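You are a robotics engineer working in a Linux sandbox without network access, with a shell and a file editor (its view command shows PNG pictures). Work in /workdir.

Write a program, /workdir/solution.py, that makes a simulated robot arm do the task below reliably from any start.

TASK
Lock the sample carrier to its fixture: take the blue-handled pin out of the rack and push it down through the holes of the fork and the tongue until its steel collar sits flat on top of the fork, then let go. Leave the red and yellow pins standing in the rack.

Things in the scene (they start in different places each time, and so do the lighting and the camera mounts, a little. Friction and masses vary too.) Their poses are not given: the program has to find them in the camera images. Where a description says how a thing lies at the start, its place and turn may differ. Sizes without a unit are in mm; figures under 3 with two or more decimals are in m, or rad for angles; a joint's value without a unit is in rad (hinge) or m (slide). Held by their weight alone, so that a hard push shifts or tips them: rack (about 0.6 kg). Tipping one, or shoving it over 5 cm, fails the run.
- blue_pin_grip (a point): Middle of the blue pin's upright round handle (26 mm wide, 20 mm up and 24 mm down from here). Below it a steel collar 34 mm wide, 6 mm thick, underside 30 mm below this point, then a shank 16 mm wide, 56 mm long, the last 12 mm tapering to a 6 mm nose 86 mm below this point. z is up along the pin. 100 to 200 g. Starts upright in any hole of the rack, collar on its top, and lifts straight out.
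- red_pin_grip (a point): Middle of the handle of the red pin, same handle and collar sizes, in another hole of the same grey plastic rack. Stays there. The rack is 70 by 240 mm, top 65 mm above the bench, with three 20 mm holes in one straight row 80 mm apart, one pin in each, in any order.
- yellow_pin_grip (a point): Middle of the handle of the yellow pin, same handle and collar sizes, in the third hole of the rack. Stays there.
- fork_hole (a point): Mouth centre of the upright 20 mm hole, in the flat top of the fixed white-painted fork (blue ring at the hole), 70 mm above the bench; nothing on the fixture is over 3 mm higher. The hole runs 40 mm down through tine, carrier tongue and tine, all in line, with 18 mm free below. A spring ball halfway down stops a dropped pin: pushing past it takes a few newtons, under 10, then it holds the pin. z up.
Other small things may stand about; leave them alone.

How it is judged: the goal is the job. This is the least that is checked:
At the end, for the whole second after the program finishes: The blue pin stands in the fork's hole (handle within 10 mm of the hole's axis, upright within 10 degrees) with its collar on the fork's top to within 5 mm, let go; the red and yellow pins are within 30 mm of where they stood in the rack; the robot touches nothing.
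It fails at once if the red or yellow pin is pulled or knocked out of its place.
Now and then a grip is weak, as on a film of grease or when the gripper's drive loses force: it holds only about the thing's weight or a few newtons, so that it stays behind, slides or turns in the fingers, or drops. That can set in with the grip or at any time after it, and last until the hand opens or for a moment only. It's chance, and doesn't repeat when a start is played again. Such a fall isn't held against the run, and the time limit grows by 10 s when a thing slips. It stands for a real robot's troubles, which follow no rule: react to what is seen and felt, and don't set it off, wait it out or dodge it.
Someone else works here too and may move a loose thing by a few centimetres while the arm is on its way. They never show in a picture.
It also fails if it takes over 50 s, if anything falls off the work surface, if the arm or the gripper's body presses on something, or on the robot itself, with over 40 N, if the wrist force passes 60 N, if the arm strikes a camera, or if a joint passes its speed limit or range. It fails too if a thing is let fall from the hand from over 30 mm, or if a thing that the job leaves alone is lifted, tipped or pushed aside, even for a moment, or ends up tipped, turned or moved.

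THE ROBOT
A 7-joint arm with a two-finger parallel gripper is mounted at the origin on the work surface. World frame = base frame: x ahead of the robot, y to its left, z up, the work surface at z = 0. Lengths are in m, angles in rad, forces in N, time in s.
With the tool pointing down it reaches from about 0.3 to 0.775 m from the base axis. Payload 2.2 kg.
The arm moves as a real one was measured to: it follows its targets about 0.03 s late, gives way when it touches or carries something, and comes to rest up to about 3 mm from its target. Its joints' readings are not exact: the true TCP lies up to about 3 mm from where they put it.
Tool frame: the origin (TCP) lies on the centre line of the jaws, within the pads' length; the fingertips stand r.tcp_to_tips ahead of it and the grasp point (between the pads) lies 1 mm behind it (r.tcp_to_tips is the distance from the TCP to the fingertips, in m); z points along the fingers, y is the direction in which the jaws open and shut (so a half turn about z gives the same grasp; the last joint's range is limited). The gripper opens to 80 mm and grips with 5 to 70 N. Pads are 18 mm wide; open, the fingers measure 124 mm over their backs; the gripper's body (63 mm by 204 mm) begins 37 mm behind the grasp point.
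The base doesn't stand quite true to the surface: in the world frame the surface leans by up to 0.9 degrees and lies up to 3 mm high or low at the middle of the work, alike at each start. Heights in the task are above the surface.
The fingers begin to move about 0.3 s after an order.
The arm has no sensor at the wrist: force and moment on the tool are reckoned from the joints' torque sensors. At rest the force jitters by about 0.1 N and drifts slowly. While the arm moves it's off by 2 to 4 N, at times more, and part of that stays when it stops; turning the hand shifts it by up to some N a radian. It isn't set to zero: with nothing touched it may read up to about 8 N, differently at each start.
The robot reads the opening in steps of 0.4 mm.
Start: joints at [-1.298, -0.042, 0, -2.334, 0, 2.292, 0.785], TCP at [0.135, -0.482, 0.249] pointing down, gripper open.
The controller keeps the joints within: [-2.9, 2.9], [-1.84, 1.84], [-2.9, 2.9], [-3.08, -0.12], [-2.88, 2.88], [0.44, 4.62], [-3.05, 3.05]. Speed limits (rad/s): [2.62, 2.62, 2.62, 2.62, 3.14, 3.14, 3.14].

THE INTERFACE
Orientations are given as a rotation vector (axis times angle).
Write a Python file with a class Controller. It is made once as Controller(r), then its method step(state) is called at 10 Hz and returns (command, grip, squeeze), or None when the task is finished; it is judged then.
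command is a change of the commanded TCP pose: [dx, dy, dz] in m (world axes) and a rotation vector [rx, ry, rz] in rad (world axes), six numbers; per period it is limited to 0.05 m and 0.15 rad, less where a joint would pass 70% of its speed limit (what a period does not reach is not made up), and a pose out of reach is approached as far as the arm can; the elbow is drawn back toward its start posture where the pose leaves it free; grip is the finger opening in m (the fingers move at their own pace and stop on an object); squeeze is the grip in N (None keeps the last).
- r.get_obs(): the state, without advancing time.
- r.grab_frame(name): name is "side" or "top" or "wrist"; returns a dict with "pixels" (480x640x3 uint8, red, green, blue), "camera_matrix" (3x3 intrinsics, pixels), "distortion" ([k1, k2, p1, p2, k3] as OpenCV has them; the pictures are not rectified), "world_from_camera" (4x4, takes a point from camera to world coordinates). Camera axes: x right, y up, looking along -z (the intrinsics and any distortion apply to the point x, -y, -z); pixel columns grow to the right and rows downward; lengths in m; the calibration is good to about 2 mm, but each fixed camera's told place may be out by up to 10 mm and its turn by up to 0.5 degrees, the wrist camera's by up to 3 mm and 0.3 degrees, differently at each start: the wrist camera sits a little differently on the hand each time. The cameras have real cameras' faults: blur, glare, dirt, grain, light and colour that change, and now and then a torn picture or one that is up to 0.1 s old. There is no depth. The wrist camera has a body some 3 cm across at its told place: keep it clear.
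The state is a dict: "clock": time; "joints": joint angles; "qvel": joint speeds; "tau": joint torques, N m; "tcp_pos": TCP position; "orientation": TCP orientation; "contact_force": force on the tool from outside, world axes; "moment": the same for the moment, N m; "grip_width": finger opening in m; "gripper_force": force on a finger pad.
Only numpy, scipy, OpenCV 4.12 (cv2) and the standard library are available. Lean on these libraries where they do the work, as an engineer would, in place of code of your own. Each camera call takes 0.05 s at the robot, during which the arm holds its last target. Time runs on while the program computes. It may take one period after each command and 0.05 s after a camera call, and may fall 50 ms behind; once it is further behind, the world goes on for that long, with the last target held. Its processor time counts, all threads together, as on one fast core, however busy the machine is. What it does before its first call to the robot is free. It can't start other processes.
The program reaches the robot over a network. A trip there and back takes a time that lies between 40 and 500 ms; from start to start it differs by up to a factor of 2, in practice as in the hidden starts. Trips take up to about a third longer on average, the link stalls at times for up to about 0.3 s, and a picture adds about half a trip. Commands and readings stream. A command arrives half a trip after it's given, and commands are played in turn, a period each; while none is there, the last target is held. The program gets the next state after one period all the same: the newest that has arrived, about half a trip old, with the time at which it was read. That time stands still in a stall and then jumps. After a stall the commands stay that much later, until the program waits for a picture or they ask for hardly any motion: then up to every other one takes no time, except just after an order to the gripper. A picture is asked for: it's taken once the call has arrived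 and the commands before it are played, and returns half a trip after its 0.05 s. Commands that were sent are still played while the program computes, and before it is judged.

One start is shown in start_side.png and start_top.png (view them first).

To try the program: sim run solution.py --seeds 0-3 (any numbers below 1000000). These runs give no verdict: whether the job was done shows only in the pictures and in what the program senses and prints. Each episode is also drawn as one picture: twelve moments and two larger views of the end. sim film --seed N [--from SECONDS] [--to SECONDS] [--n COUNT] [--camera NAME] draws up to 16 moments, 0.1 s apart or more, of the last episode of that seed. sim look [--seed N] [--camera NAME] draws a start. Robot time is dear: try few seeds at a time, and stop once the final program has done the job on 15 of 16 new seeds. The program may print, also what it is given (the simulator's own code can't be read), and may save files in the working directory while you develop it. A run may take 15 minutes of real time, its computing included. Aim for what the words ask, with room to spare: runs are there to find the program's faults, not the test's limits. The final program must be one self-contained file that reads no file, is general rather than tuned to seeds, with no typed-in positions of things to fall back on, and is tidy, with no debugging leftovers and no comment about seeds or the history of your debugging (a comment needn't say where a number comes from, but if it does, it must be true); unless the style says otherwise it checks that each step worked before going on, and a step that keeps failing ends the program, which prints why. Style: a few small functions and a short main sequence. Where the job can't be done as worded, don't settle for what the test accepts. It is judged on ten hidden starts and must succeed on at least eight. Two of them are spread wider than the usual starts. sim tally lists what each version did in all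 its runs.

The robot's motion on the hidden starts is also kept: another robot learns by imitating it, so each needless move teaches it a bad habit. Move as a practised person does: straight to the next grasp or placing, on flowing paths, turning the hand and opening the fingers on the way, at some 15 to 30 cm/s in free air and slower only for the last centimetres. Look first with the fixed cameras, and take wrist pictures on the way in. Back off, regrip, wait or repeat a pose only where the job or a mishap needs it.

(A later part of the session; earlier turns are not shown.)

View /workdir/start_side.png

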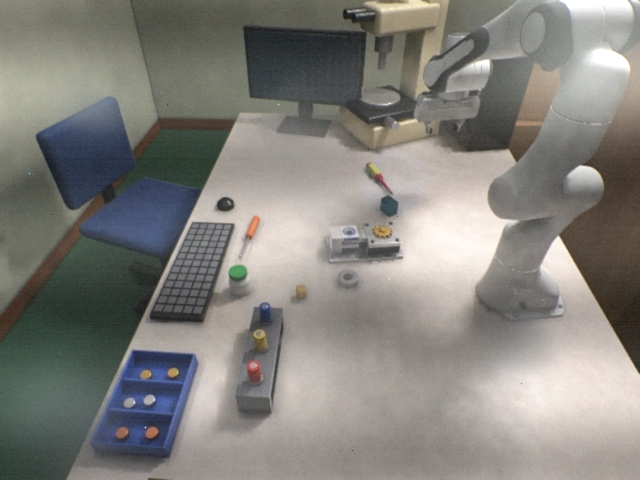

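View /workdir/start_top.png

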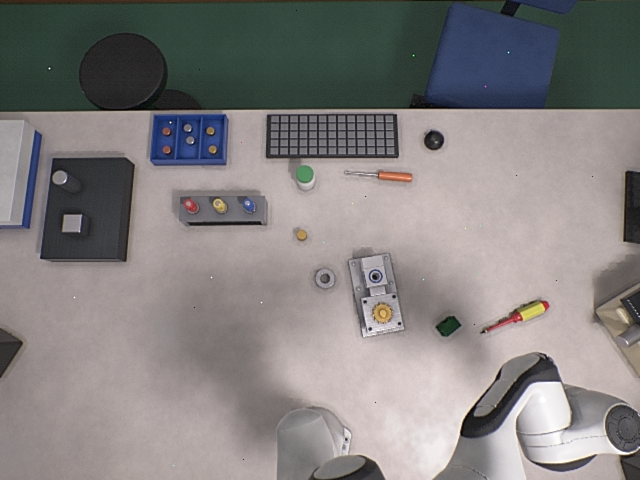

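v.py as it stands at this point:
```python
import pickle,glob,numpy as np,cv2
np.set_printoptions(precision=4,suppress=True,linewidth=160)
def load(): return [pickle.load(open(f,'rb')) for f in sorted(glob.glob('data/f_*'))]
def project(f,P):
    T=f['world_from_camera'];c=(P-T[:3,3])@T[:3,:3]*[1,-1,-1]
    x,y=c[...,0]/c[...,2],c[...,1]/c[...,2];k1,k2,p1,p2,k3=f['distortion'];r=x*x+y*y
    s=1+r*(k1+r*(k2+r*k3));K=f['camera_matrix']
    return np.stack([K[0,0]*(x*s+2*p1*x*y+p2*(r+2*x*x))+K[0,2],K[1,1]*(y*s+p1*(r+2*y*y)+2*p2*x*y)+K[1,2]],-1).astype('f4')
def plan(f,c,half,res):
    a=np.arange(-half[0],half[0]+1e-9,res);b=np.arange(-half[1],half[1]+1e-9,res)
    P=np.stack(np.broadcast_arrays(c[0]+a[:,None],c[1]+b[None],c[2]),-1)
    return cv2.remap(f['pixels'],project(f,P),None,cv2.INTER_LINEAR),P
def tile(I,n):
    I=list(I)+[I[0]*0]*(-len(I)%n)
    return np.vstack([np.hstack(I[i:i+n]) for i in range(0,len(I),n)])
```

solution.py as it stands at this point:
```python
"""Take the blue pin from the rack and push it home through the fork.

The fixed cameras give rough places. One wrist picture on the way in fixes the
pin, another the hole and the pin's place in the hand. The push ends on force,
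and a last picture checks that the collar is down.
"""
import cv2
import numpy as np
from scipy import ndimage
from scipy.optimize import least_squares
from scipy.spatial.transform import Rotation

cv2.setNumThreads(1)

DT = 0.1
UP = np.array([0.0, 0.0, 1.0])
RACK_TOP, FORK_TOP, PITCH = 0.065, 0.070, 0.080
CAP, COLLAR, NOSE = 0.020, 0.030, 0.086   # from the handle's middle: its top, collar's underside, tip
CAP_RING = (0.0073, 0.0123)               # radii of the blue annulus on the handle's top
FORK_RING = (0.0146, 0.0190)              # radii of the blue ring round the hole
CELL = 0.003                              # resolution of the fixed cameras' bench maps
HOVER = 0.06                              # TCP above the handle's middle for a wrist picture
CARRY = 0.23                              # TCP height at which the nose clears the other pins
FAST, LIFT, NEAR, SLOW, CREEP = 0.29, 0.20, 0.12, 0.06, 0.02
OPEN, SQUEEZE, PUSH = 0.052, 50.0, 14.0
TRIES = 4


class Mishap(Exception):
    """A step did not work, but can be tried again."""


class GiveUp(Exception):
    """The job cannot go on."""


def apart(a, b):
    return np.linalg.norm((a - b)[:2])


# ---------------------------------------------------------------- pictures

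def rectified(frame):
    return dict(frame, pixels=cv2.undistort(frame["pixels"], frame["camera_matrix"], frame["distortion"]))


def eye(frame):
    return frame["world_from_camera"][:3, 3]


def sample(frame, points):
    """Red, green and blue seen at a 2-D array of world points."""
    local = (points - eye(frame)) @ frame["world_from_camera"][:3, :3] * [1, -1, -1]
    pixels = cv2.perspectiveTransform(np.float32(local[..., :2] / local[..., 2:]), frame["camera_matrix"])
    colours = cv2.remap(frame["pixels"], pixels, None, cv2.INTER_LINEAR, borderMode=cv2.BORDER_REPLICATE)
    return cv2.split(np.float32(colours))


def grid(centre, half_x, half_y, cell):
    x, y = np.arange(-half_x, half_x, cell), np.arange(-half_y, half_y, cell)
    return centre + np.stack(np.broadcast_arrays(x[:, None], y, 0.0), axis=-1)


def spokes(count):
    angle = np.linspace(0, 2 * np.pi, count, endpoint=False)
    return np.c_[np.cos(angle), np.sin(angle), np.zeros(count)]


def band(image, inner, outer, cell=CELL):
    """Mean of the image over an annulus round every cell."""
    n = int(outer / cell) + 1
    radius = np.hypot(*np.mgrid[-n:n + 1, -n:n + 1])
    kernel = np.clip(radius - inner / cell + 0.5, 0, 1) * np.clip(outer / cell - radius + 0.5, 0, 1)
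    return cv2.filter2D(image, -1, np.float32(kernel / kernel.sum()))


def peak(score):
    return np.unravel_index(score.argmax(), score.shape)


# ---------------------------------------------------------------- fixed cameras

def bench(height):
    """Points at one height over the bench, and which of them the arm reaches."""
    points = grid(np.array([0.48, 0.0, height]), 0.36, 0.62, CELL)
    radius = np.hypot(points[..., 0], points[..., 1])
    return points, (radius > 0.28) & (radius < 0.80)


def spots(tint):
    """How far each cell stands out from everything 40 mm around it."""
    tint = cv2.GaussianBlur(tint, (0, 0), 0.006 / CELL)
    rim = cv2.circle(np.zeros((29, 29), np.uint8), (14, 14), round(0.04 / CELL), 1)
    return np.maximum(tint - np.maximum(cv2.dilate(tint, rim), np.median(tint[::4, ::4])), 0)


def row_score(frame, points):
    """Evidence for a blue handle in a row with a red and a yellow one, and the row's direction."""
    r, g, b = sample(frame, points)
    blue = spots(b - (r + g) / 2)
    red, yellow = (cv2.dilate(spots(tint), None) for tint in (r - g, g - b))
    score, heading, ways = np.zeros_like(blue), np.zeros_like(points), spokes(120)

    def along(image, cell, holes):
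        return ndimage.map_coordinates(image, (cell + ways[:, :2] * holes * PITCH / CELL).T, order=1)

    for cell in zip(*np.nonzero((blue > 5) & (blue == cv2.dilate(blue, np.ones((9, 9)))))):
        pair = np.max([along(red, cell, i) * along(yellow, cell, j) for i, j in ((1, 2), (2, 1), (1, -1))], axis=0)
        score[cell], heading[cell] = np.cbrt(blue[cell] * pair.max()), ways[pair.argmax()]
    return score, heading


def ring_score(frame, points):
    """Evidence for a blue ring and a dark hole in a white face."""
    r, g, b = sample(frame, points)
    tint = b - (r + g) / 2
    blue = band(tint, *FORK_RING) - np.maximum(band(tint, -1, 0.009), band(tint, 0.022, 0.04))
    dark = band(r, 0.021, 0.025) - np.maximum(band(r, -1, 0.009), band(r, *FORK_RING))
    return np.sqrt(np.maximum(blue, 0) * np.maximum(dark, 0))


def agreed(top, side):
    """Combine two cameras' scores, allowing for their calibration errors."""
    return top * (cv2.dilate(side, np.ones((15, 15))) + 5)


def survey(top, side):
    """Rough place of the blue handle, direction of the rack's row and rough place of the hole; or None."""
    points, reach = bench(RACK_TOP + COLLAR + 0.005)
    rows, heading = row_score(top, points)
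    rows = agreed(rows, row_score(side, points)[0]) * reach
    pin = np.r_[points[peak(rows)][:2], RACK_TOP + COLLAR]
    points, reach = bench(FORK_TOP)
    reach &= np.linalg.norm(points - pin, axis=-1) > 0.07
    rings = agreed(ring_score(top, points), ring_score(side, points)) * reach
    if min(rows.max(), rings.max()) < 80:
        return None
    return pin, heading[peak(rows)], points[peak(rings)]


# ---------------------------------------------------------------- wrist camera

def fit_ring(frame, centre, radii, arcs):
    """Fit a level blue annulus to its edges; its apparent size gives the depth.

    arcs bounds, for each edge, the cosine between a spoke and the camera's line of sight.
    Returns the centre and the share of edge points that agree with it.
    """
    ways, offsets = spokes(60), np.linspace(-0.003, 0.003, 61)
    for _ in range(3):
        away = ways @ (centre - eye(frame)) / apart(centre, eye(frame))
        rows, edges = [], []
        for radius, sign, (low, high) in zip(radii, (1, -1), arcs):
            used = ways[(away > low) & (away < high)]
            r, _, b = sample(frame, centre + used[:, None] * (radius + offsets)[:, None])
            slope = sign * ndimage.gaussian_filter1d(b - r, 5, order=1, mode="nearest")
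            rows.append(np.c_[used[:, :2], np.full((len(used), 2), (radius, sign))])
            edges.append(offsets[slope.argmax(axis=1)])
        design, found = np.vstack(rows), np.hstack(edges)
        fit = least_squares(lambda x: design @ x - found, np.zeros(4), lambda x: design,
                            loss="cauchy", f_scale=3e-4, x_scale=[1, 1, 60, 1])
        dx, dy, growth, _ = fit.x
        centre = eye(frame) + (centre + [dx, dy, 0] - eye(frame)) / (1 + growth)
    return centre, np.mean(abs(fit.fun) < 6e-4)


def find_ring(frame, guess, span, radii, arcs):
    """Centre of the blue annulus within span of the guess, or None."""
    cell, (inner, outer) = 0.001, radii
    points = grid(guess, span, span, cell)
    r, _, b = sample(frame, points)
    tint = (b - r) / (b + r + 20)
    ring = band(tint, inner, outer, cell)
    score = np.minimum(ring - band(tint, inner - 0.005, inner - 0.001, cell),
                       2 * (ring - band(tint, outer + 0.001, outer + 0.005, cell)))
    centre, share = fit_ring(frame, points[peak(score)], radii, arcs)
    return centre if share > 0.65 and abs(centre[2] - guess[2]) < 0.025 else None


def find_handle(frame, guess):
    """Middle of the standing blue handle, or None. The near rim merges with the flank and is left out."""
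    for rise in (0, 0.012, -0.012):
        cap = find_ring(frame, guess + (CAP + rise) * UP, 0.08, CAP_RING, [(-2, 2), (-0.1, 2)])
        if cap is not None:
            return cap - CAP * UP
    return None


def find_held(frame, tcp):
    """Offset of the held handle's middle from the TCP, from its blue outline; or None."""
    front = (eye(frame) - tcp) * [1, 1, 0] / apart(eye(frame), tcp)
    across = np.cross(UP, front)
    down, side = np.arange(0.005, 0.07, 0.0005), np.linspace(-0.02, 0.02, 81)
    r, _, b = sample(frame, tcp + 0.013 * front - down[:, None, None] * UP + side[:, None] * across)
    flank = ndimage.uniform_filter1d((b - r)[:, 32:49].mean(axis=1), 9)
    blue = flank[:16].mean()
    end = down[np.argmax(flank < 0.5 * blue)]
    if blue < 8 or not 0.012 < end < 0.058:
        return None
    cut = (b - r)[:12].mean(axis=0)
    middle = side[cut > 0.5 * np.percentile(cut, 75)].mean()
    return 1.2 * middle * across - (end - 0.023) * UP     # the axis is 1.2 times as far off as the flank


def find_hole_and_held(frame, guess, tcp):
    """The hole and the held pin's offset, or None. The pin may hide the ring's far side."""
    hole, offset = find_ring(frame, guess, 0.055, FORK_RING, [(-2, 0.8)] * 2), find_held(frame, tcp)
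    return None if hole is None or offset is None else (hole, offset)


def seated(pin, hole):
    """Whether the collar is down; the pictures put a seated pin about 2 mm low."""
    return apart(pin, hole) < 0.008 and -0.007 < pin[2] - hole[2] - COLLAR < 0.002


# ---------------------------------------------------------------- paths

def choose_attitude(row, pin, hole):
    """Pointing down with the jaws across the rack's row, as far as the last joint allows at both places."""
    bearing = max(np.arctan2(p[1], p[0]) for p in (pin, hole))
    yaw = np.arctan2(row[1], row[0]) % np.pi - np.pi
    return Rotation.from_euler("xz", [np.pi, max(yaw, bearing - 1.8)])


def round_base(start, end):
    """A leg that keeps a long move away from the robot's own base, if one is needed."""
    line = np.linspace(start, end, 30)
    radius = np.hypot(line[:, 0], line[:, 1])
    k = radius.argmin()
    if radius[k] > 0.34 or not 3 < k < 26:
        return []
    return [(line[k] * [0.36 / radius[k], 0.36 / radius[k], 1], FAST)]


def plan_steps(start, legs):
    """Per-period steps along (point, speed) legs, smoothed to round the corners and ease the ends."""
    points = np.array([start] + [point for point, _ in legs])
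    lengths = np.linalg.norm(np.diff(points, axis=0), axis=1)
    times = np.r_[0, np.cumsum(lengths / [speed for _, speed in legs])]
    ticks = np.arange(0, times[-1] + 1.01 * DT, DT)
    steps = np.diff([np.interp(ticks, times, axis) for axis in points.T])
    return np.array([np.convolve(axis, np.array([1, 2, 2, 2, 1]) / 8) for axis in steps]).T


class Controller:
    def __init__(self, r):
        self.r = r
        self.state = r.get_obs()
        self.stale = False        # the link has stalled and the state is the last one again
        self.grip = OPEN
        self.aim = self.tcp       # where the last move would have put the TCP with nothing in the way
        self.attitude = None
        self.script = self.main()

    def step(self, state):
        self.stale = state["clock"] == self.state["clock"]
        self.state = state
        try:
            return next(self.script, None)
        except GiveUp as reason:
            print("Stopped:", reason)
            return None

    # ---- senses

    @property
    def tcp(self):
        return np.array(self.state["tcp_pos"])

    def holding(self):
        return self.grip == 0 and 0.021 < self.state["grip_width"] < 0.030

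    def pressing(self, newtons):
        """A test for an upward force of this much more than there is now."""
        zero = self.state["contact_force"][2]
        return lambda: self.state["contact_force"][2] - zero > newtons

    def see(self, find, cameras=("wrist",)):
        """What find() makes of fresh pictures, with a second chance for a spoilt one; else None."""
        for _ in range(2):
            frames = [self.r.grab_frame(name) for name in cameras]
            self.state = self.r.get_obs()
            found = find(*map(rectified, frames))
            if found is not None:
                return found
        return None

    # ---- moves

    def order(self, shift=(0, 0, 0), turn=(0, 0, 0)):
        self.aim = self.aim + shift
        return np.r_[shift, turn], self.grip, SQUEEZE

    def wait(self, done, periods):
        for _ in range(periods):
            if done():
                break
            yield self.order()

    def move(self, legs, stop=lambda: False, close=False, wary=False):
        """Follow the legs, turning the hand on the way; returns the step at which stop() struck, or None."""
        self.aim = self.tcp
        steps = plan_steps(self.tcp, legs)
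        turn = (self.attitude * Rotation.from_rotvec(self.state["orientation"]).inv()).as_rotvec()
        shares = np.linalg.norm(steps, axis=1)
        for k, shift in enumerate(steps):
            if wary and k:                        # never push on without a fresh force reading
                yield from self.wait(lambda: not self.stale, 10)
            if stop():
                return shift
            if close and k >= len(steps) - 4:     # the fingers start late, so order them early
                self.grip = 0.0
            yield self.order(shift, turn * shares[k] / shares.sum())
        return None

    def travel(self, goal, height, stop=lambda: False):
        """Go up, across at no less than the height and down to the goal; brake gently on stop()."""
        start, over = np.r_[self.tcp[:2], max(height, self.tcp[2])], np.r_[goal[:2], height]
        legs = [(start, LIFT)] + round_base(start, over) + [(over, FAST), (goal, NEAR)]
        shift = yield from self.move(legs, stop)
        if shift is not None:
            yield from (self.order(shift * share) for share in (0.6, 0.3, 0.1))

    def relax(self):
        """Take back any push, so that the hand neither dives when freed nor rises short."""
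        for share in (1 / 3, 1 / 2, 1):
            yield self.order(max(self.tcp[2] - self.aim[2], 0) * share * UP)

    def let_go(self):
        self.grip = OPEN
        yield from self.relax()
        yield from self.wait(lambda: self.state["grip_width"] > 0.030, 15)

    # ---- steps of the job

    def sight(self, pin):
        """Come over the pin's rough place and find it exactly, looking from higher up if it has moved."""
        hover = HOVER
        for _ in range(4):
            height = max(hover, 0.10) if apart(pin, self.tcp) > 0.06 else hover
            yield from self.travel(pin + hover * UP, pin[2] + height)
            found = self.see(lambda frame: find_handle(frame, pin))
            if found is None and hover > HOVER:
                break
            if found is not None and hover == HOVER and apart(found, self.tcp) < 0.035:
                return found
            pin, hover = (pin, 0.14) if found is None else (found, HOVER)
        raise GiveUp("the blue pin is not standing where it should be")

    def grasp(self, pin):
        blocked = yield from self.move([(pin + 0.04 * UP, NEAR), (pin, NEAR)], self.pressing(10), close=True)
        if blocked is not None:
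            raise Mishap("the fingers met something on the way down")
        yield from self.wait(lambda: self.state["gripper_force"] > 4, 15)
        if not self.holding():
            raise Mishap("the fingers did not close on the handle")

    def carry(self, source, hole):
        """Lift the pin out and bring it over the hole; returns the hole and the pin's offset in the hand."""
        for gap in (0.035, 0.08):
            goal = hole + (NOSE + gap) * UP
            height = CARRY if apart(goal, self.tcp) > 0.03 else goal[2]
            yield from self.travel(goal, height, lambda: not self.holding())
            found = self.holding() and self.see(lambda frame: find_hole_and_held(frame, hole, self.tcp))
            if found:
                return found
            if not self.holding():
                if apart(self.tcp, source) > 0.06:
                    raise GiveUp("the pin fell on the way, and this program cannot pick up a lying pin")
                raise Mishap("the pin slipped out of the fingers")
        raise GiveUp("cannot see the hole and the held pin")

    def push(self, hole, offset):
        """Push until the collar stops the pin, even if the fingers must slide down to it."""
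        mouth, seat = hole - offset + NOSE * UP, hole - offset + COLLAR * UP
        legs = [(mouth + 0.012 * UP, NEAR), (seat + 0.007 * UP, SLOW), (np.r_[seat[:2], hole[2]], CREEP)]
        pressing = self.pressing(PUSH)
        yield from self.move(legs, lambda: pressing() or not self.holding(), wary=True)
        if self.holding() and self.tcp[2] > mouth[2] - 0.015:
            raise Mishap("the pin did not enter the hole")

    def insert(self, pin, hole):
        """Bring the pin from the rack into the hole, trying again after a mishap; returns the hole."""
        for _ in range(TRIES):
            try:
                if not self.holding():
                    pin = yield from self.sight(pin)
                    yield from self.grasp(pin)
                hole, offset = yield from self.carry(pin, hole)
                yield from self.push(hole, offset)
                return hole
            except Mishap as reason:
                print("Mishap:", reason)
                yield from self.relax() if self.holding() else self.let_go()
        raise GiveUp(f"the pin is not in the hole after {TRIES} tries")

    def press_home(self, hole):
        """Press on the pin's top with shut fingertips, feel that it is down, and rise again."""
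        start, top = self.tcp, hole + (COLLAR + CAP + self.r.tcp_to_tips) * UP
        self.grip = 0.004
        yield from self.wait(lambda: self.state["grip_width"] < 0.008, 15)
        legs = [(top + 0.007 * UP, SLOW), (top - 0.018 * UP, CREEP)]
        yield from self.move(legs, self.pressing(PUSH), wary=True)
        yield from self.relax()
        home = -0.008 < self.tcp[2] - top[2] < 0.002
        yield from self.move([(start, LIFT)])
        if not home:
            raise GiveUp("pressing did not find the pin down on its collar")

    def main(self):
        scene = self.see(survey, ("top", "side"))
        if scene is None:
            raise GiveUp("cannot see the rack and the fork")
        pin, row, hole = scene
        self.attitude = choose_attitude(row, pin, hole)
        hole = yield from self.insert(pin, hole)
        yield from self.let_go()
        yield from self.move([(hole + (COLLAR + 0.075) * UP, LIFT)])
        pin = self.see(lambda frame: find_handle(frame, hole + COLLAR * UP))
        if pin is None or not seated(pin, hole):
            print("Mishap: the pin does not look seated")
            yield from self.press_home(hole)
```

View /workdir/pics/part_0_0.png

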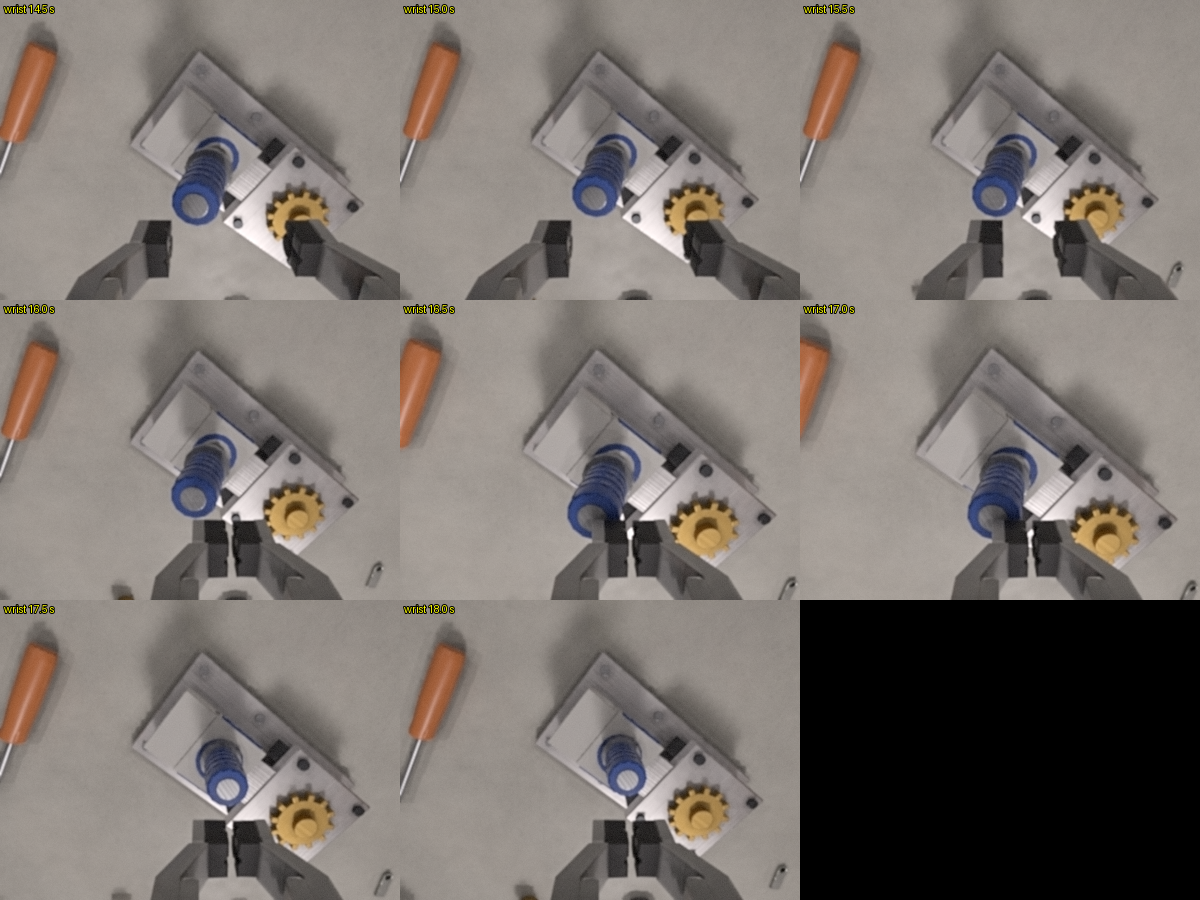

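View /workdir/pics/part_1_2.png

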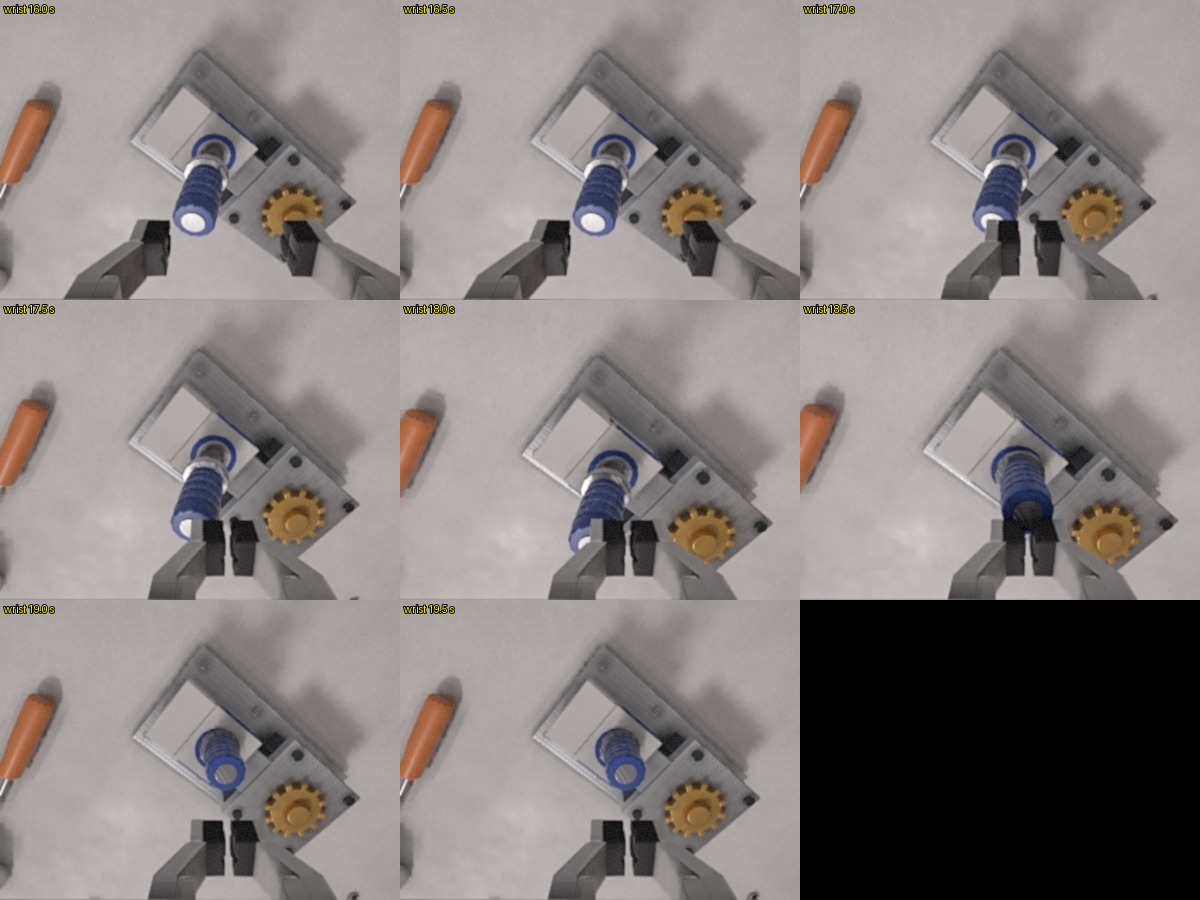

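```bash
cd /workdir; python3 - <<'E'
s=open('solution.py').read()
s=s.replace('''        """Press on the pin's top with shut fingertips, feel that it is down, and rise again."""''','''        """Press on the pin's top with shut fingertips and rise again; True if it was felt to be down."""''')
a=s.index('        if not home:')
s=s[:a]+'''        return home

    def confirm(self, hole):
        """Rise clear of the pin and make sure that its collar is down."""
        yield from self.move([(hole + (COLLAR + 0.075) * UP, LIFT)])
        for _ in range(TRIES):
            pin = self.see(lambda frame: find_handle(frame, hole + COLLAR * UP))
            if pin is not None and seated(pin, hole):
                return
            print("Mishap: the pin does not look seated")
            if (yield from self.press_home(hole)):
                return
        raise GiveUp("the pin's collar is not down on the fork")

    def main(self):
        scene = self.see(survey, ("top", "side"))
        if scene is None:
            raise GiveUp("cannot see the rack and the fork")
        pin, row, hole = scene
        self.attitude = choose_attitude(row, pin, hole)
        hole = yield from self.insert(pin, hole)
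        yield from self.let_go()
        yield from self.confirm(hole)
'''
open('solution.py','w').write(s)
E
cat solution.py tail.py inj.py > devi.py; sim run devi.py --seeds 2
```

```text
seed 2: ran (20.49 s, 0.06 s of it while the program computed)
  peaks (forces smoothed over 0.04 s; joint_speed as a share of its limit): {'wrist_N': 22.1, 'joint_speed': 0.47}
  printed:
    /workdir/data/r_1799214800013365155.pkl
      pin 6.3 [0.568  0.3761 0.0958] [-0.044  -0.0389  0.0008]
      hole [ 0.5277 -0.3135  0.0635] [-0.0008 -0.0005  0.001 ]
    Mishap: the pin did not enter the hole
      relax at [ 0.0015 -0.0002  0.0845]
      hole [ 0.5116 -0.3134  0.0637] [-0.001  -0.0006  0.0005]
      push 14.6 [-0.0005  0.0002  0.0631]
      relax at [0.0005 0.0008 0.0626]
    Mishap: the pin does not look seated
      relax at [-0.0009 -0.0041  0.0769]
      end [-0.0013 -0.0013  0.0285] True
seed 2 drawn, picture: /workdir/pics/film_52_2.png
1 run
```

```bash
cd /workdir; sim run solution.py --seeds 100-115 > out.txt; grep -v drawn out.txt; python3 - <<'E'
import re,cv2,numpy as np
from v import tile
F=re.findall(r'seed (\d+) drawn, picture: (\S+)',open('out.txt').read())
O=[]
for s,f in F:
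    im=cv2.resize(cv2.imread(f)[675:],None,fx=.8,fy=.8,interpolation=cv2.INTER_AREA);cv2.putText(im,s,(10,50),0,1,(0,0,255),2);O.append(im)
cv2.imwrite('m.png',tile(O[:8],2));cv2.imwrite('m2.png',tile(O[8:],2))
E
```

View /workdir/m.png

View /workdir/m2.png

```text
seed 100: ran (14.68 s, 0.07 s of it while the program computed)
  peaks (forces smoothed over 0.04 s; joint_speed as a share of its limit): {'wrist_N': 19.98, 'joint_speed': 0.34}
seed 101: ran (13.49 s, 0.08 s of it while the program computed)
  peaks (forces smoothed over 0.04 s; joint_speed as a share of its limit): {'wrist_N': 30.69, 'joint_speed': 0.28}
seed 102: ran (14.45 s, 0.09 s of it while the program computed)
  peaks (forces smoothed over 0.04 s; joint_speed as a share of its limit): {'wrist_N': 7.71, 'joint_speed': 0.36}
seed 103: ran (12.47 s, 0.08 s of it while the program computed)
  peaks (forces smoothed over 0.04 s; joint_speed as a share of its limit): {'wrist_N': 22.08, 'joint_speed': 0.33}
seed 104: ran (13.34 s, 0.07 s of it while the program computed)
  peaks (forces smoothed over 0.04 s; joint_speed as a share of its limit): {'wrist_N': 18.69, 'joint_speed': 0.31}
seed 105: ran (12.76 s, 0.08 s of it while the program computed)
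  peaks (forces smoothed over 0.04 s; joint_speed as a share of its limit): {'wrist_N': 18.15, 'joint_speed': 0.32}
seed 106: ran (12.77 s, 0.07 s of it while the program computed)
  peaks (forces smoothed over 0.04 s; joint_speed as a share of its limit): {'wrist_N': 18.19, 'joint_speed': 0.34}
seed 107: ran (13.28 s, 0.08 s of it while the program computed)
  peaks (forces smoothed over 0.04 s; joint_speed as a share of its limit): {'wrist_N': 20.42, 'joint_speed': 0.28}
seed 108: ran (13.68 s, 0.07 s of it while the program computed)
  peaks (forces smoothed over 0.04 s; joint_speed as a share of its limit): {'wrist_N': 23.49, 'joint_speed': 0.31}
seed 109: ran (13.46 s, 0.08 s of it while the program computed)
  peaks (forces smoothed over 0.04 s; joint_speed as a share of its limit): {'wrist_N': 20.05, 'joint_speed': 0.29}
seed 110: ran (12.87 s, 0.07 s of it while the program computed)
  peaks (forces smoothed over 0.04 s; joint_speed as a share of its limit): {'wrist_N': 21.25, 'joint_speed': 0.23}
seed 111: ran (13.93 s, 0.07 s of it while the program computed)
  peaks (forces smoothed over 0.04 s; joint_speed as a share of its limit): {'wrist_N': 19.17, 'joint_speed': 0.3}
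seed 112: ran (12.76 s, 0.07 s of it while the program computed)
  peaks (forces smoothed over 0.04 s; joint_speed as a share of its limit): {'wrist_N': 19.36, 'joint_speed': 0.3}
seed 113: ran (13.84 s, 0.07 s of it while the program computed)
  peaks (forces smoothed over 0.04 s; joint_speed as a share of its limit): {'wrist_N': 19.43, 'joint_speed': 0.32}
seed 114: ran (12.55 s, 0.07 s of it while the program computed)
  peaks (forces smoothed over 0.04 s; joint_speed as a share of its limit): {'wrist_N': 21.02, 'joint_speed': 0.23}
seed 115: ran (12.23 s, 0.07 s of it while the program computed)
  peaks (forces smoothed over 0.04 s; joint_speed as a share of its limit): {'wrist_N': 8.6, 'joint_speed': 0.32}
16 run
```

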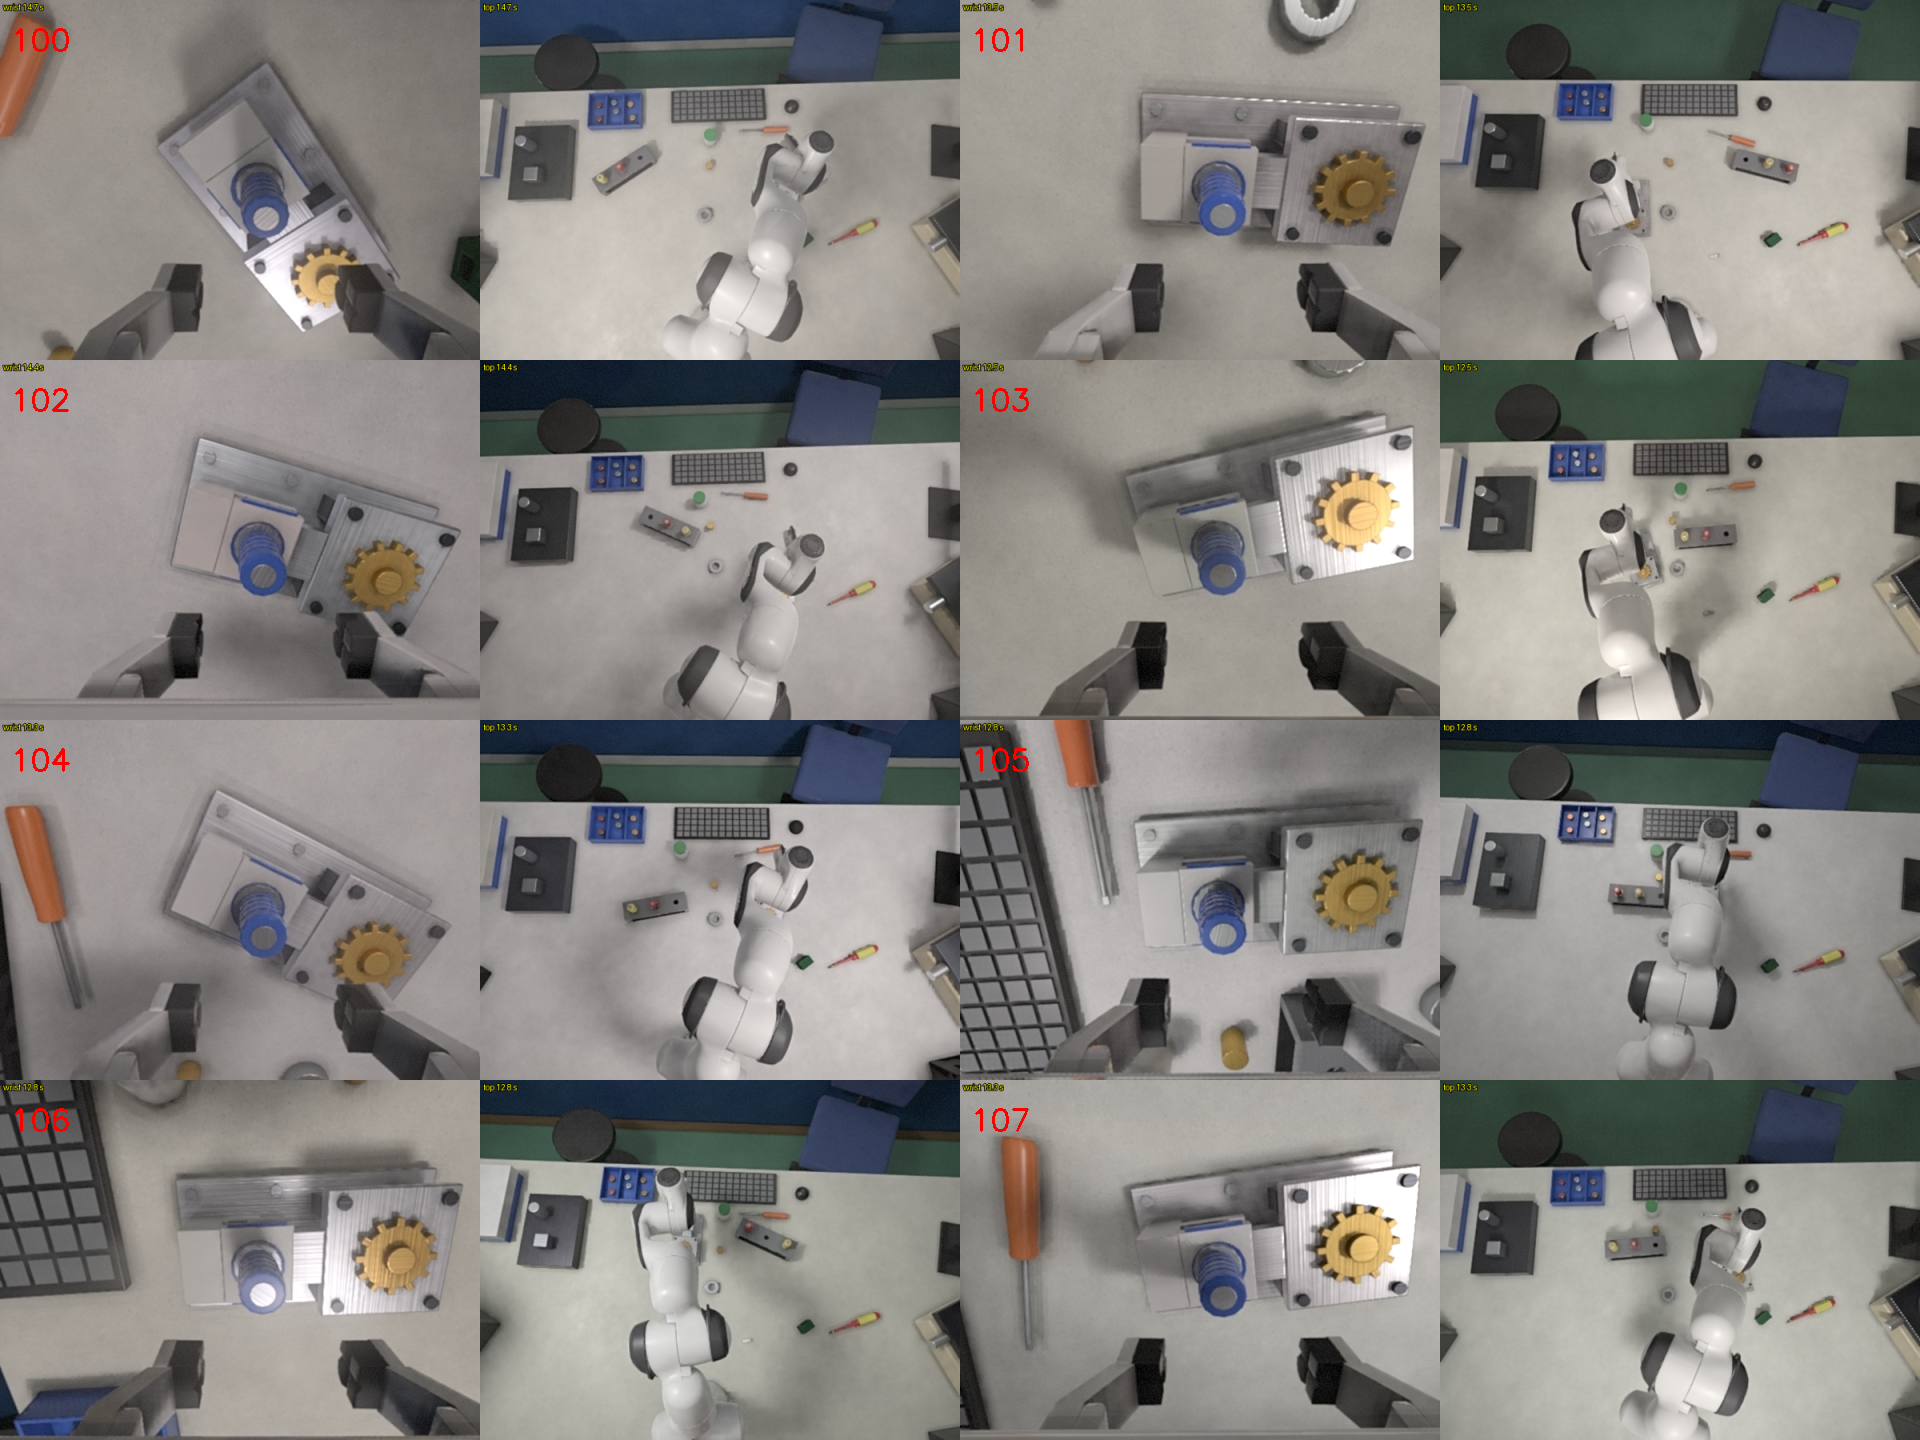

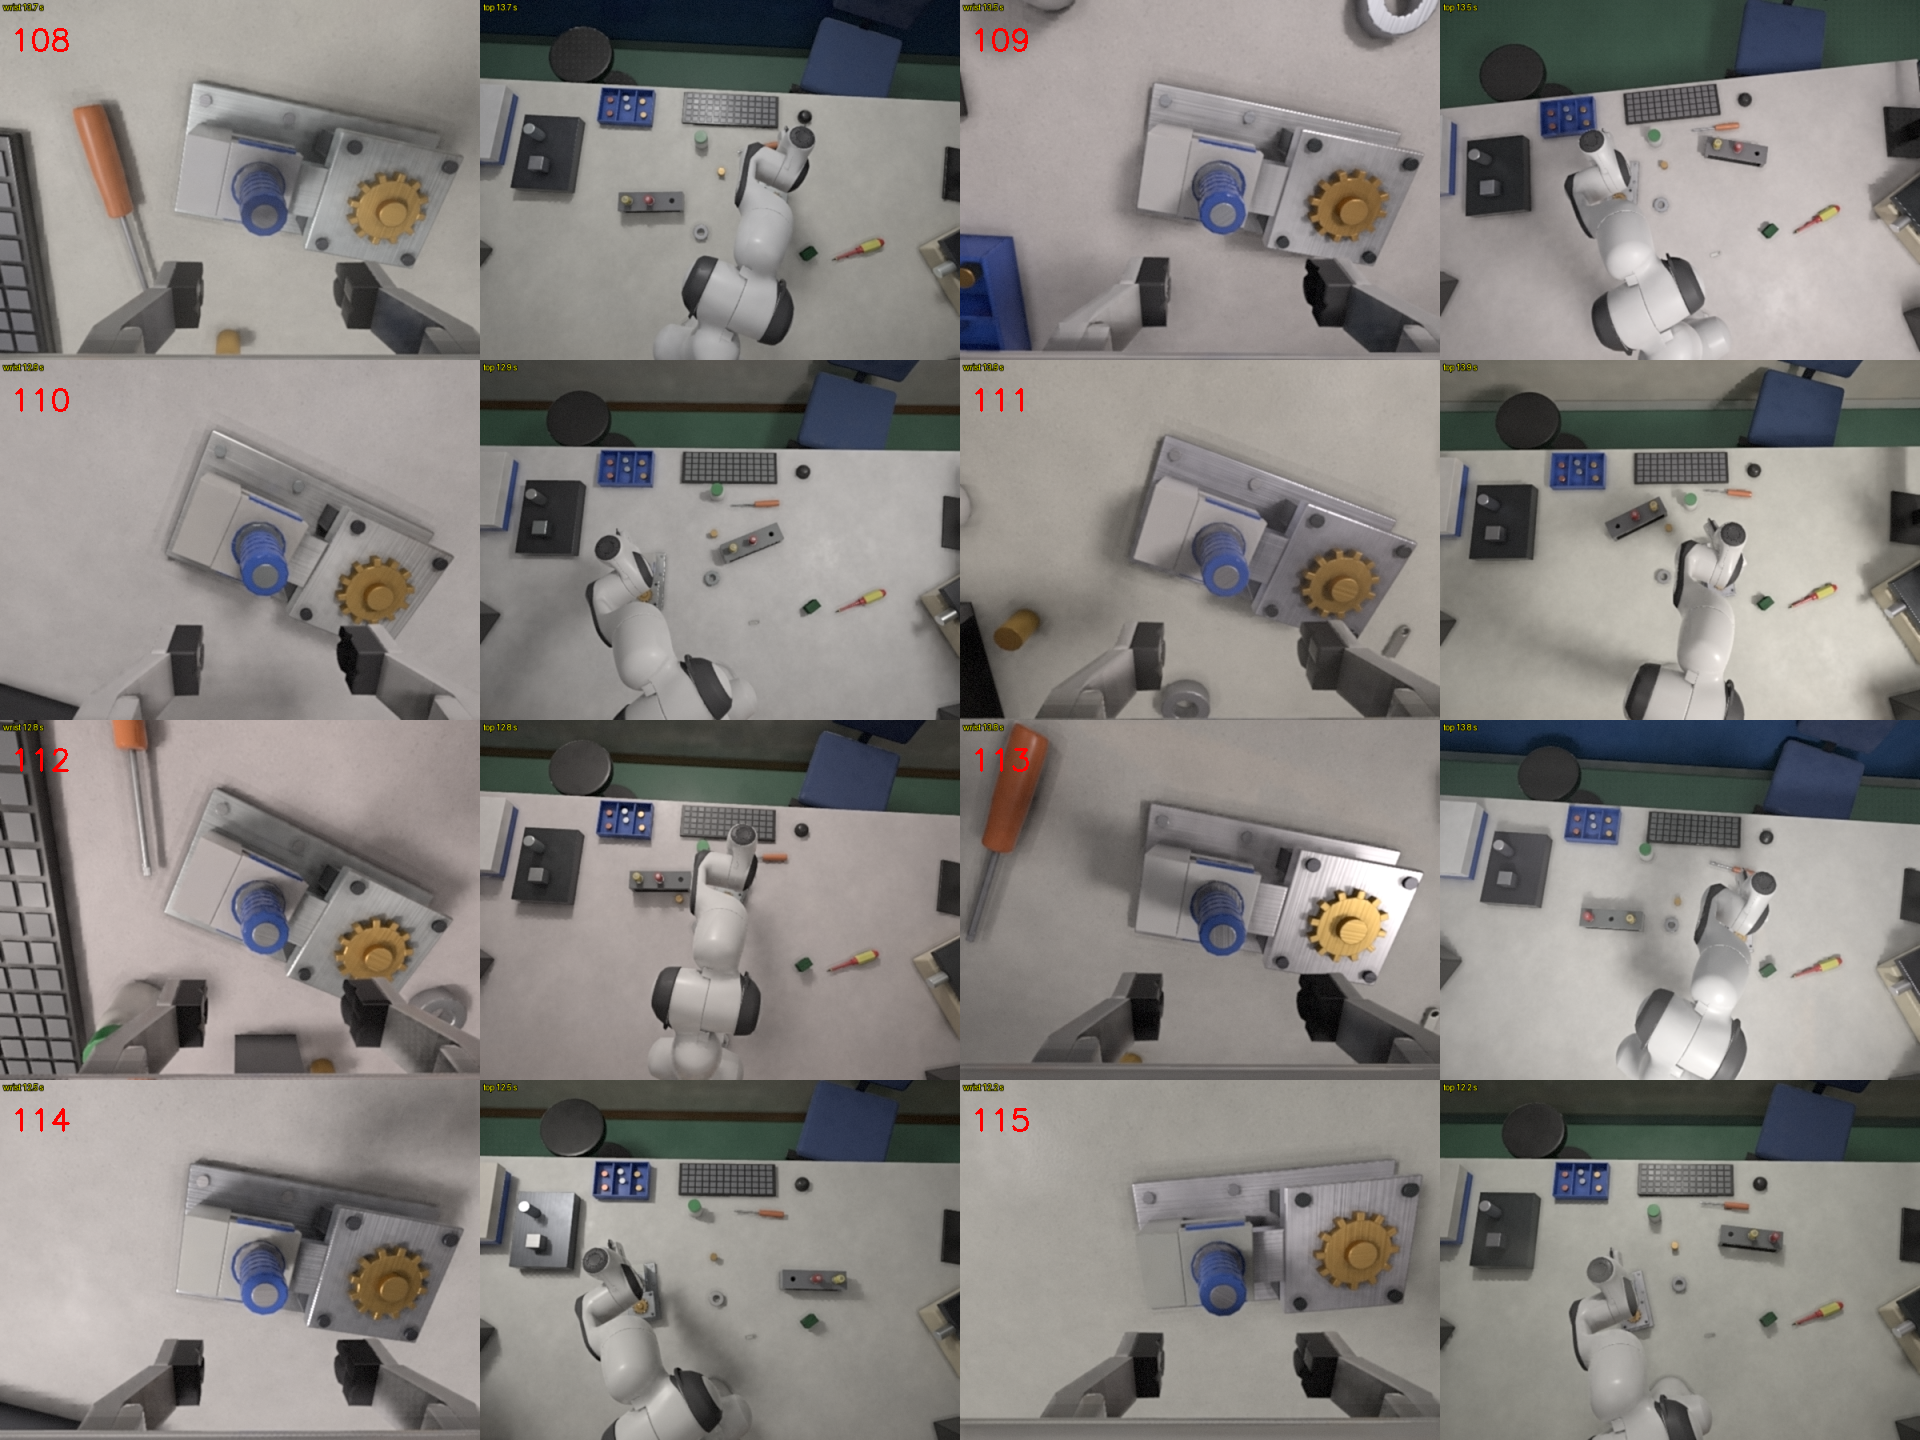

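```bash
cd /workdir; sim tally; grep -n "print\|open(" solution.py; sed -n '/^class Controller/,$p' solution.py; mkdir -p dev; mv cap.py c.py v.py ex.py t*.py show.py inj.py dev.py devi.py out.txt m.png m2.png top.png side.png data dev/; rm -rf __pycache__; ls; wc -l solution.py
```

```text
version 1, cap.py: 12 runs, on seeds 0-11; peak wrist force 0 N, highest fall 0 mm, largest shift of a thing to be left alone 0 mm
version 2, ex.py: 3 runs, on seeds 0-2; peak wrist force 3 N, highest fall 0 mm, largest shift of a thing to be left alone 0 mm
version 3, dev.py: 4 runs, on seeds 0-3; peak wrist force 21 N, highest fall 0 mm, largest shift of a thing to be left alone 1 mm
version 4, dev.py: 12 runs, on seeds 4-15; peak wrist force 32 N, highest fall 0 mm, largest shift of a thing to be left alone 2 mm
version 5, dev.py: 16 runs, on seeds 16-31; peak wrist force 27 N, highest fall 0 mm, largest shift of a thing to be left alone 2 mm
version 6, devi.py: 2 runs, on seeds 0-1; peak wrist force 33 N, highest fall 3 mm, largest shift of a thing to be left alone 1 mm
version 7, devi.py: 2 runs, on seeds 0,2; peak wrist force 32 N, highest fall 1 mm, largest shift of a thing to be left alone 0 mm
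version 8, devi.py: 1 runs, on seeds 2; peak wrist force 22 N, highest fall 1 mm, largest shift of a thing to be left alone 0 mm
version 9, solution.py as it stands: 16 runs, on seeds 100-115; peak wrist force 31 N, highest fall 0 mm, largest shift of a thing to be left alone 1 mm
261:            print("Stopped:", reason)
393:                print("Mishap:", reason)
416:            print("Mishap: the pin does not look seated")
class Controller:
    def __init__(self, r):
        self.r = r
        self.state = r.get_obs()
        self.stale = False        # the link has stalled and the state is the last one again
        self.grip = OPEN
        self.aim = self.tcp       # where the last move would have put the TCP with nothing in the way
        self.attitude = None
        self.script = self.main()

    def step(self, state):
        self.stale = state["clock"] == self.state["clock"]
        self.state = state
        try:
            return next(self.script, None)
        except GiveUp as reason:
            print("Stopped:", reason)
            return None

    # ---- senses

    @property
    def tcp(self):
        return np.array(self.state["tcp_pos"])

    def holding(self):
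        return self.grip == 0 and 0.021 < self.state["grip_width"] < 0.030

    def pressing(self, newtons):
        """A test for an upward force of this much more than there is now."""
        zero = self.state["contact_force"][2]
        return lambda: self.state["contact_force"][2] - zero > newtons

    def see(self, find, cameras=("wrist",)):
        """What find() makes of fresh pictures, with a second chance for a spoilt one; else None."""
        for _ in range(2):
            frames = [self.r.grab_frame(name) for name in cameras]
            self.state = self.r.get_obs()
            found = find(*map(rectified, frames))
            if found is not None:
                return found
        return None

    # ---- moves

    def order(self, shift=(0, 0, 0), turn=(0, 0, 0)):
        self.aim = self.aim + shift
        return np.r_[shift, turn], self.grip, SQUEEZE

    def wait(self, done, periods):
        for _ in range(periods):
            if done():
                break
            yield self.order()

    def move(self, legs, stop=lambda: False, close=False, wary=False):
        """Follow the legs, turning the hand on the way; returns the step at which stop() struck, or None."""
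        self.aim = self.tcp
        steps = plan_steps(self.tcp, legs)
        turn = (self.attitude * Rotation.from_rotvec(self.state["orientation"]).inv()).as_rotvec()
        shares = np.linalg.norm(steps, axis=1)
        for k, shift in enumerate(steps):
            if wary and k:                        # never push on without a fresh force reading
                yield from self.wait(lambda: not self.stale, 10)
            if stop():
                return shift
            if close and k >= len(steps) - 4:     # the fingers start late, so order them early
                self.grip = 0.0
            yield self.order(shift, turn * shares[k] / shares.sum())
        return None

    def travel(self, goal, height, stop=lambda: False):
        """Go up, across at no less than the height and down to the goal; brake gently on stop()."""
        start, over = np.r_[self.tcp[:2], max(height, self.tcp[2])], np.r_[goal[:2], height]
        legs = [(start, LIFT)] + round_base(start, over) + [(over, FAST), (goal, NEAR)]
        shift = yield from self.move(legs, stop)
        if shift is not None:
            yield from (self.order(shift * share) for share in (0.6, 0.3, 0.1))

    def relax(self):
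        """Take back any push, so that the hand neither dives when freed nor rises short."""
        for share in (1 / 3, 1 / 2, 1):
            yield self.order(max(self.tcp[2] - self.aim[2], 0) * share * UP)

    def let_go(self):
        self.grip = OPEN
        yield from self.relax()
        yield from self.wait(lambda: self.state["grip_width"] > 0.030, 15)

    # ---- steps of the job

    def sight(self, pin):
        """Come over the pin's rough place and find it exactly, looking from higher up if it has moved."""
        hover = HOVER
        for _ in range(4):
            height = max(hover, 0.10) if apart(pin, self.tcp) > 0.06 else hover
            yield from self.travel(pin + hover * UP, pin[2] + height)
            found = self.see(lambda frame: find_handle(frame, pin))
            if found is None and hover > HOVER:
                break
            if found is not None and hover == HOVER and apart(found, self.tcp) < 0.035:
                return found
            pin, hover = (pin, 0.14) if found is None else (found, HOVER)
        raise GiveUp("the blue pin is not standing where it should be")

    def grasp(self, pin):
        blocked = yield from self.move([(pin + 0.04 * UP, NEAR), (pin, NEAR)], self.pressing(10), close=True)
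        if blocked is not None:
            raise Mishap("the fingers met something on the way down")
        yield from self.wait(lambda: self.state["gripper_force"] > 4, 15)
        if not self.holding():
            raise Mishap("the fingers did not close on the handle")

    def carry(self, source, hole):
        """Lift the pin out and bring it over the hole; returns the hole and the pin's offset in the hand."""
        for gap in (0.035, 0.08):
            goal = hole + (NOSE + gap) * UP
            height = CARRY if apart(goal, self.tcp) > 0.03 else goal[2]
            yield from self.travel(goal, height, lambda: not self.holding())
            found = self.holding() and self.see(lambda frame: find_hole_and_held(frame, hole, self.tcp))
            if found:
                return found
            if not self.holding():
                if apart(self.tcp, source) > 0.06:
                    raise GiveUp("the pin fell on the way, and this program cannot pick up a lying pin")
                raise Mishap("the pin slipped out of the fingers")
        raise GiveUp("cannot see the hole and the held pin")

    def push(self, hole, offset):
        """Push until the collar stops the pin, even if the fingers must slide down to it."""
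        mouth, seat = hole - offset + NOSE * UP, hole - offset + COLLAR * UP
        legs = [(mouth + 0.012 * UP, NEAR), (seat + 0.007 * UP, SLOW), (np.r_[seat[:2], hole[2]], CREEP)]
        pressing = self.pressing(PUSH)
        yield from self.move(legs, lambda: pressing() or not self.holding(), wary=True)
        if self.holding() and self.tcp[2] > mouth[2] - 0.015:
            raise Mishap("the pin did not enter the hole")

    def insert(self, pin, hole):
        """Bring the pin from the rack into the hole, trying again after a mishap; returns the hole."""
        for _ in range(TRIES):
            try:
                if not self.holding():
                    pin = yield from self.sight(pin)
                    yield from self.grasp(pin)
                hole, offset = yield from self.carry(pin, hole)
                yield from self.push(hole, offset)
                return hole
            except Mishap as reason:
                print("Mishap:", reason)
                yield from self.relax() if self.holding() else self.let_go()
        raise GiveUp(f"the pin is not in the hole after {TRIES} tries")

    def press_home(self, hole):
        """Press on the pin's top with shut fingertips and rise again; True if it was felt to be down."""
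        start, top = self.tcp, hole + (COLLAR + CAP + self.r.tcp_to_tips) * UP
        self.grip = 0.004
        yield from self.wait(lambda: self.state["grip_width"] < 0.008, 15)
        legs = [(top + 0.007 * UP, SLOW), (top - 0.018 * UP, CREEP)]
        yield from self.move(legs, self.pressing(PUSH), wary=True)
        yield from self.relax()
        home = -0.008 < self.tcp[2] - top[2] < 0.002
        yield from self.move([(start, LIFT)])
        return home

    def confirm(self, hole):
        """Rise clear of the pin and make sure that its collar is down."""
        yield from self.move([(hole + (COLLAR + 0.075) * UP, LIFT)])
        for _ in range(TRIES):
            pin = self.see(lambda frame: find_handle(frame, hole + COLLAR * UP))
            if pin is not None and seated(pin, hole):
                return
            print("Mishap: the pin does not look seated")
            if (yield from self.press_home(hole)):
                return
        raise GiveUp("the pin's collar is not down on the fork")

    def main(self):
        scene = self.see(survey, ("top", "side"))
        if scene is None:
            raise GiveUp("cannot see the rack and the fork")
        pin, row, hole = scene
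        self.attitude = choose_attitude(row, pin, hole)
        hole = yield from self.insert(pin, hole)
        yield from self.let_go()
        yield from self.confirm(hole)
dev
pics
solution.py
start_side.png
start_top.png
429 solution.py
```

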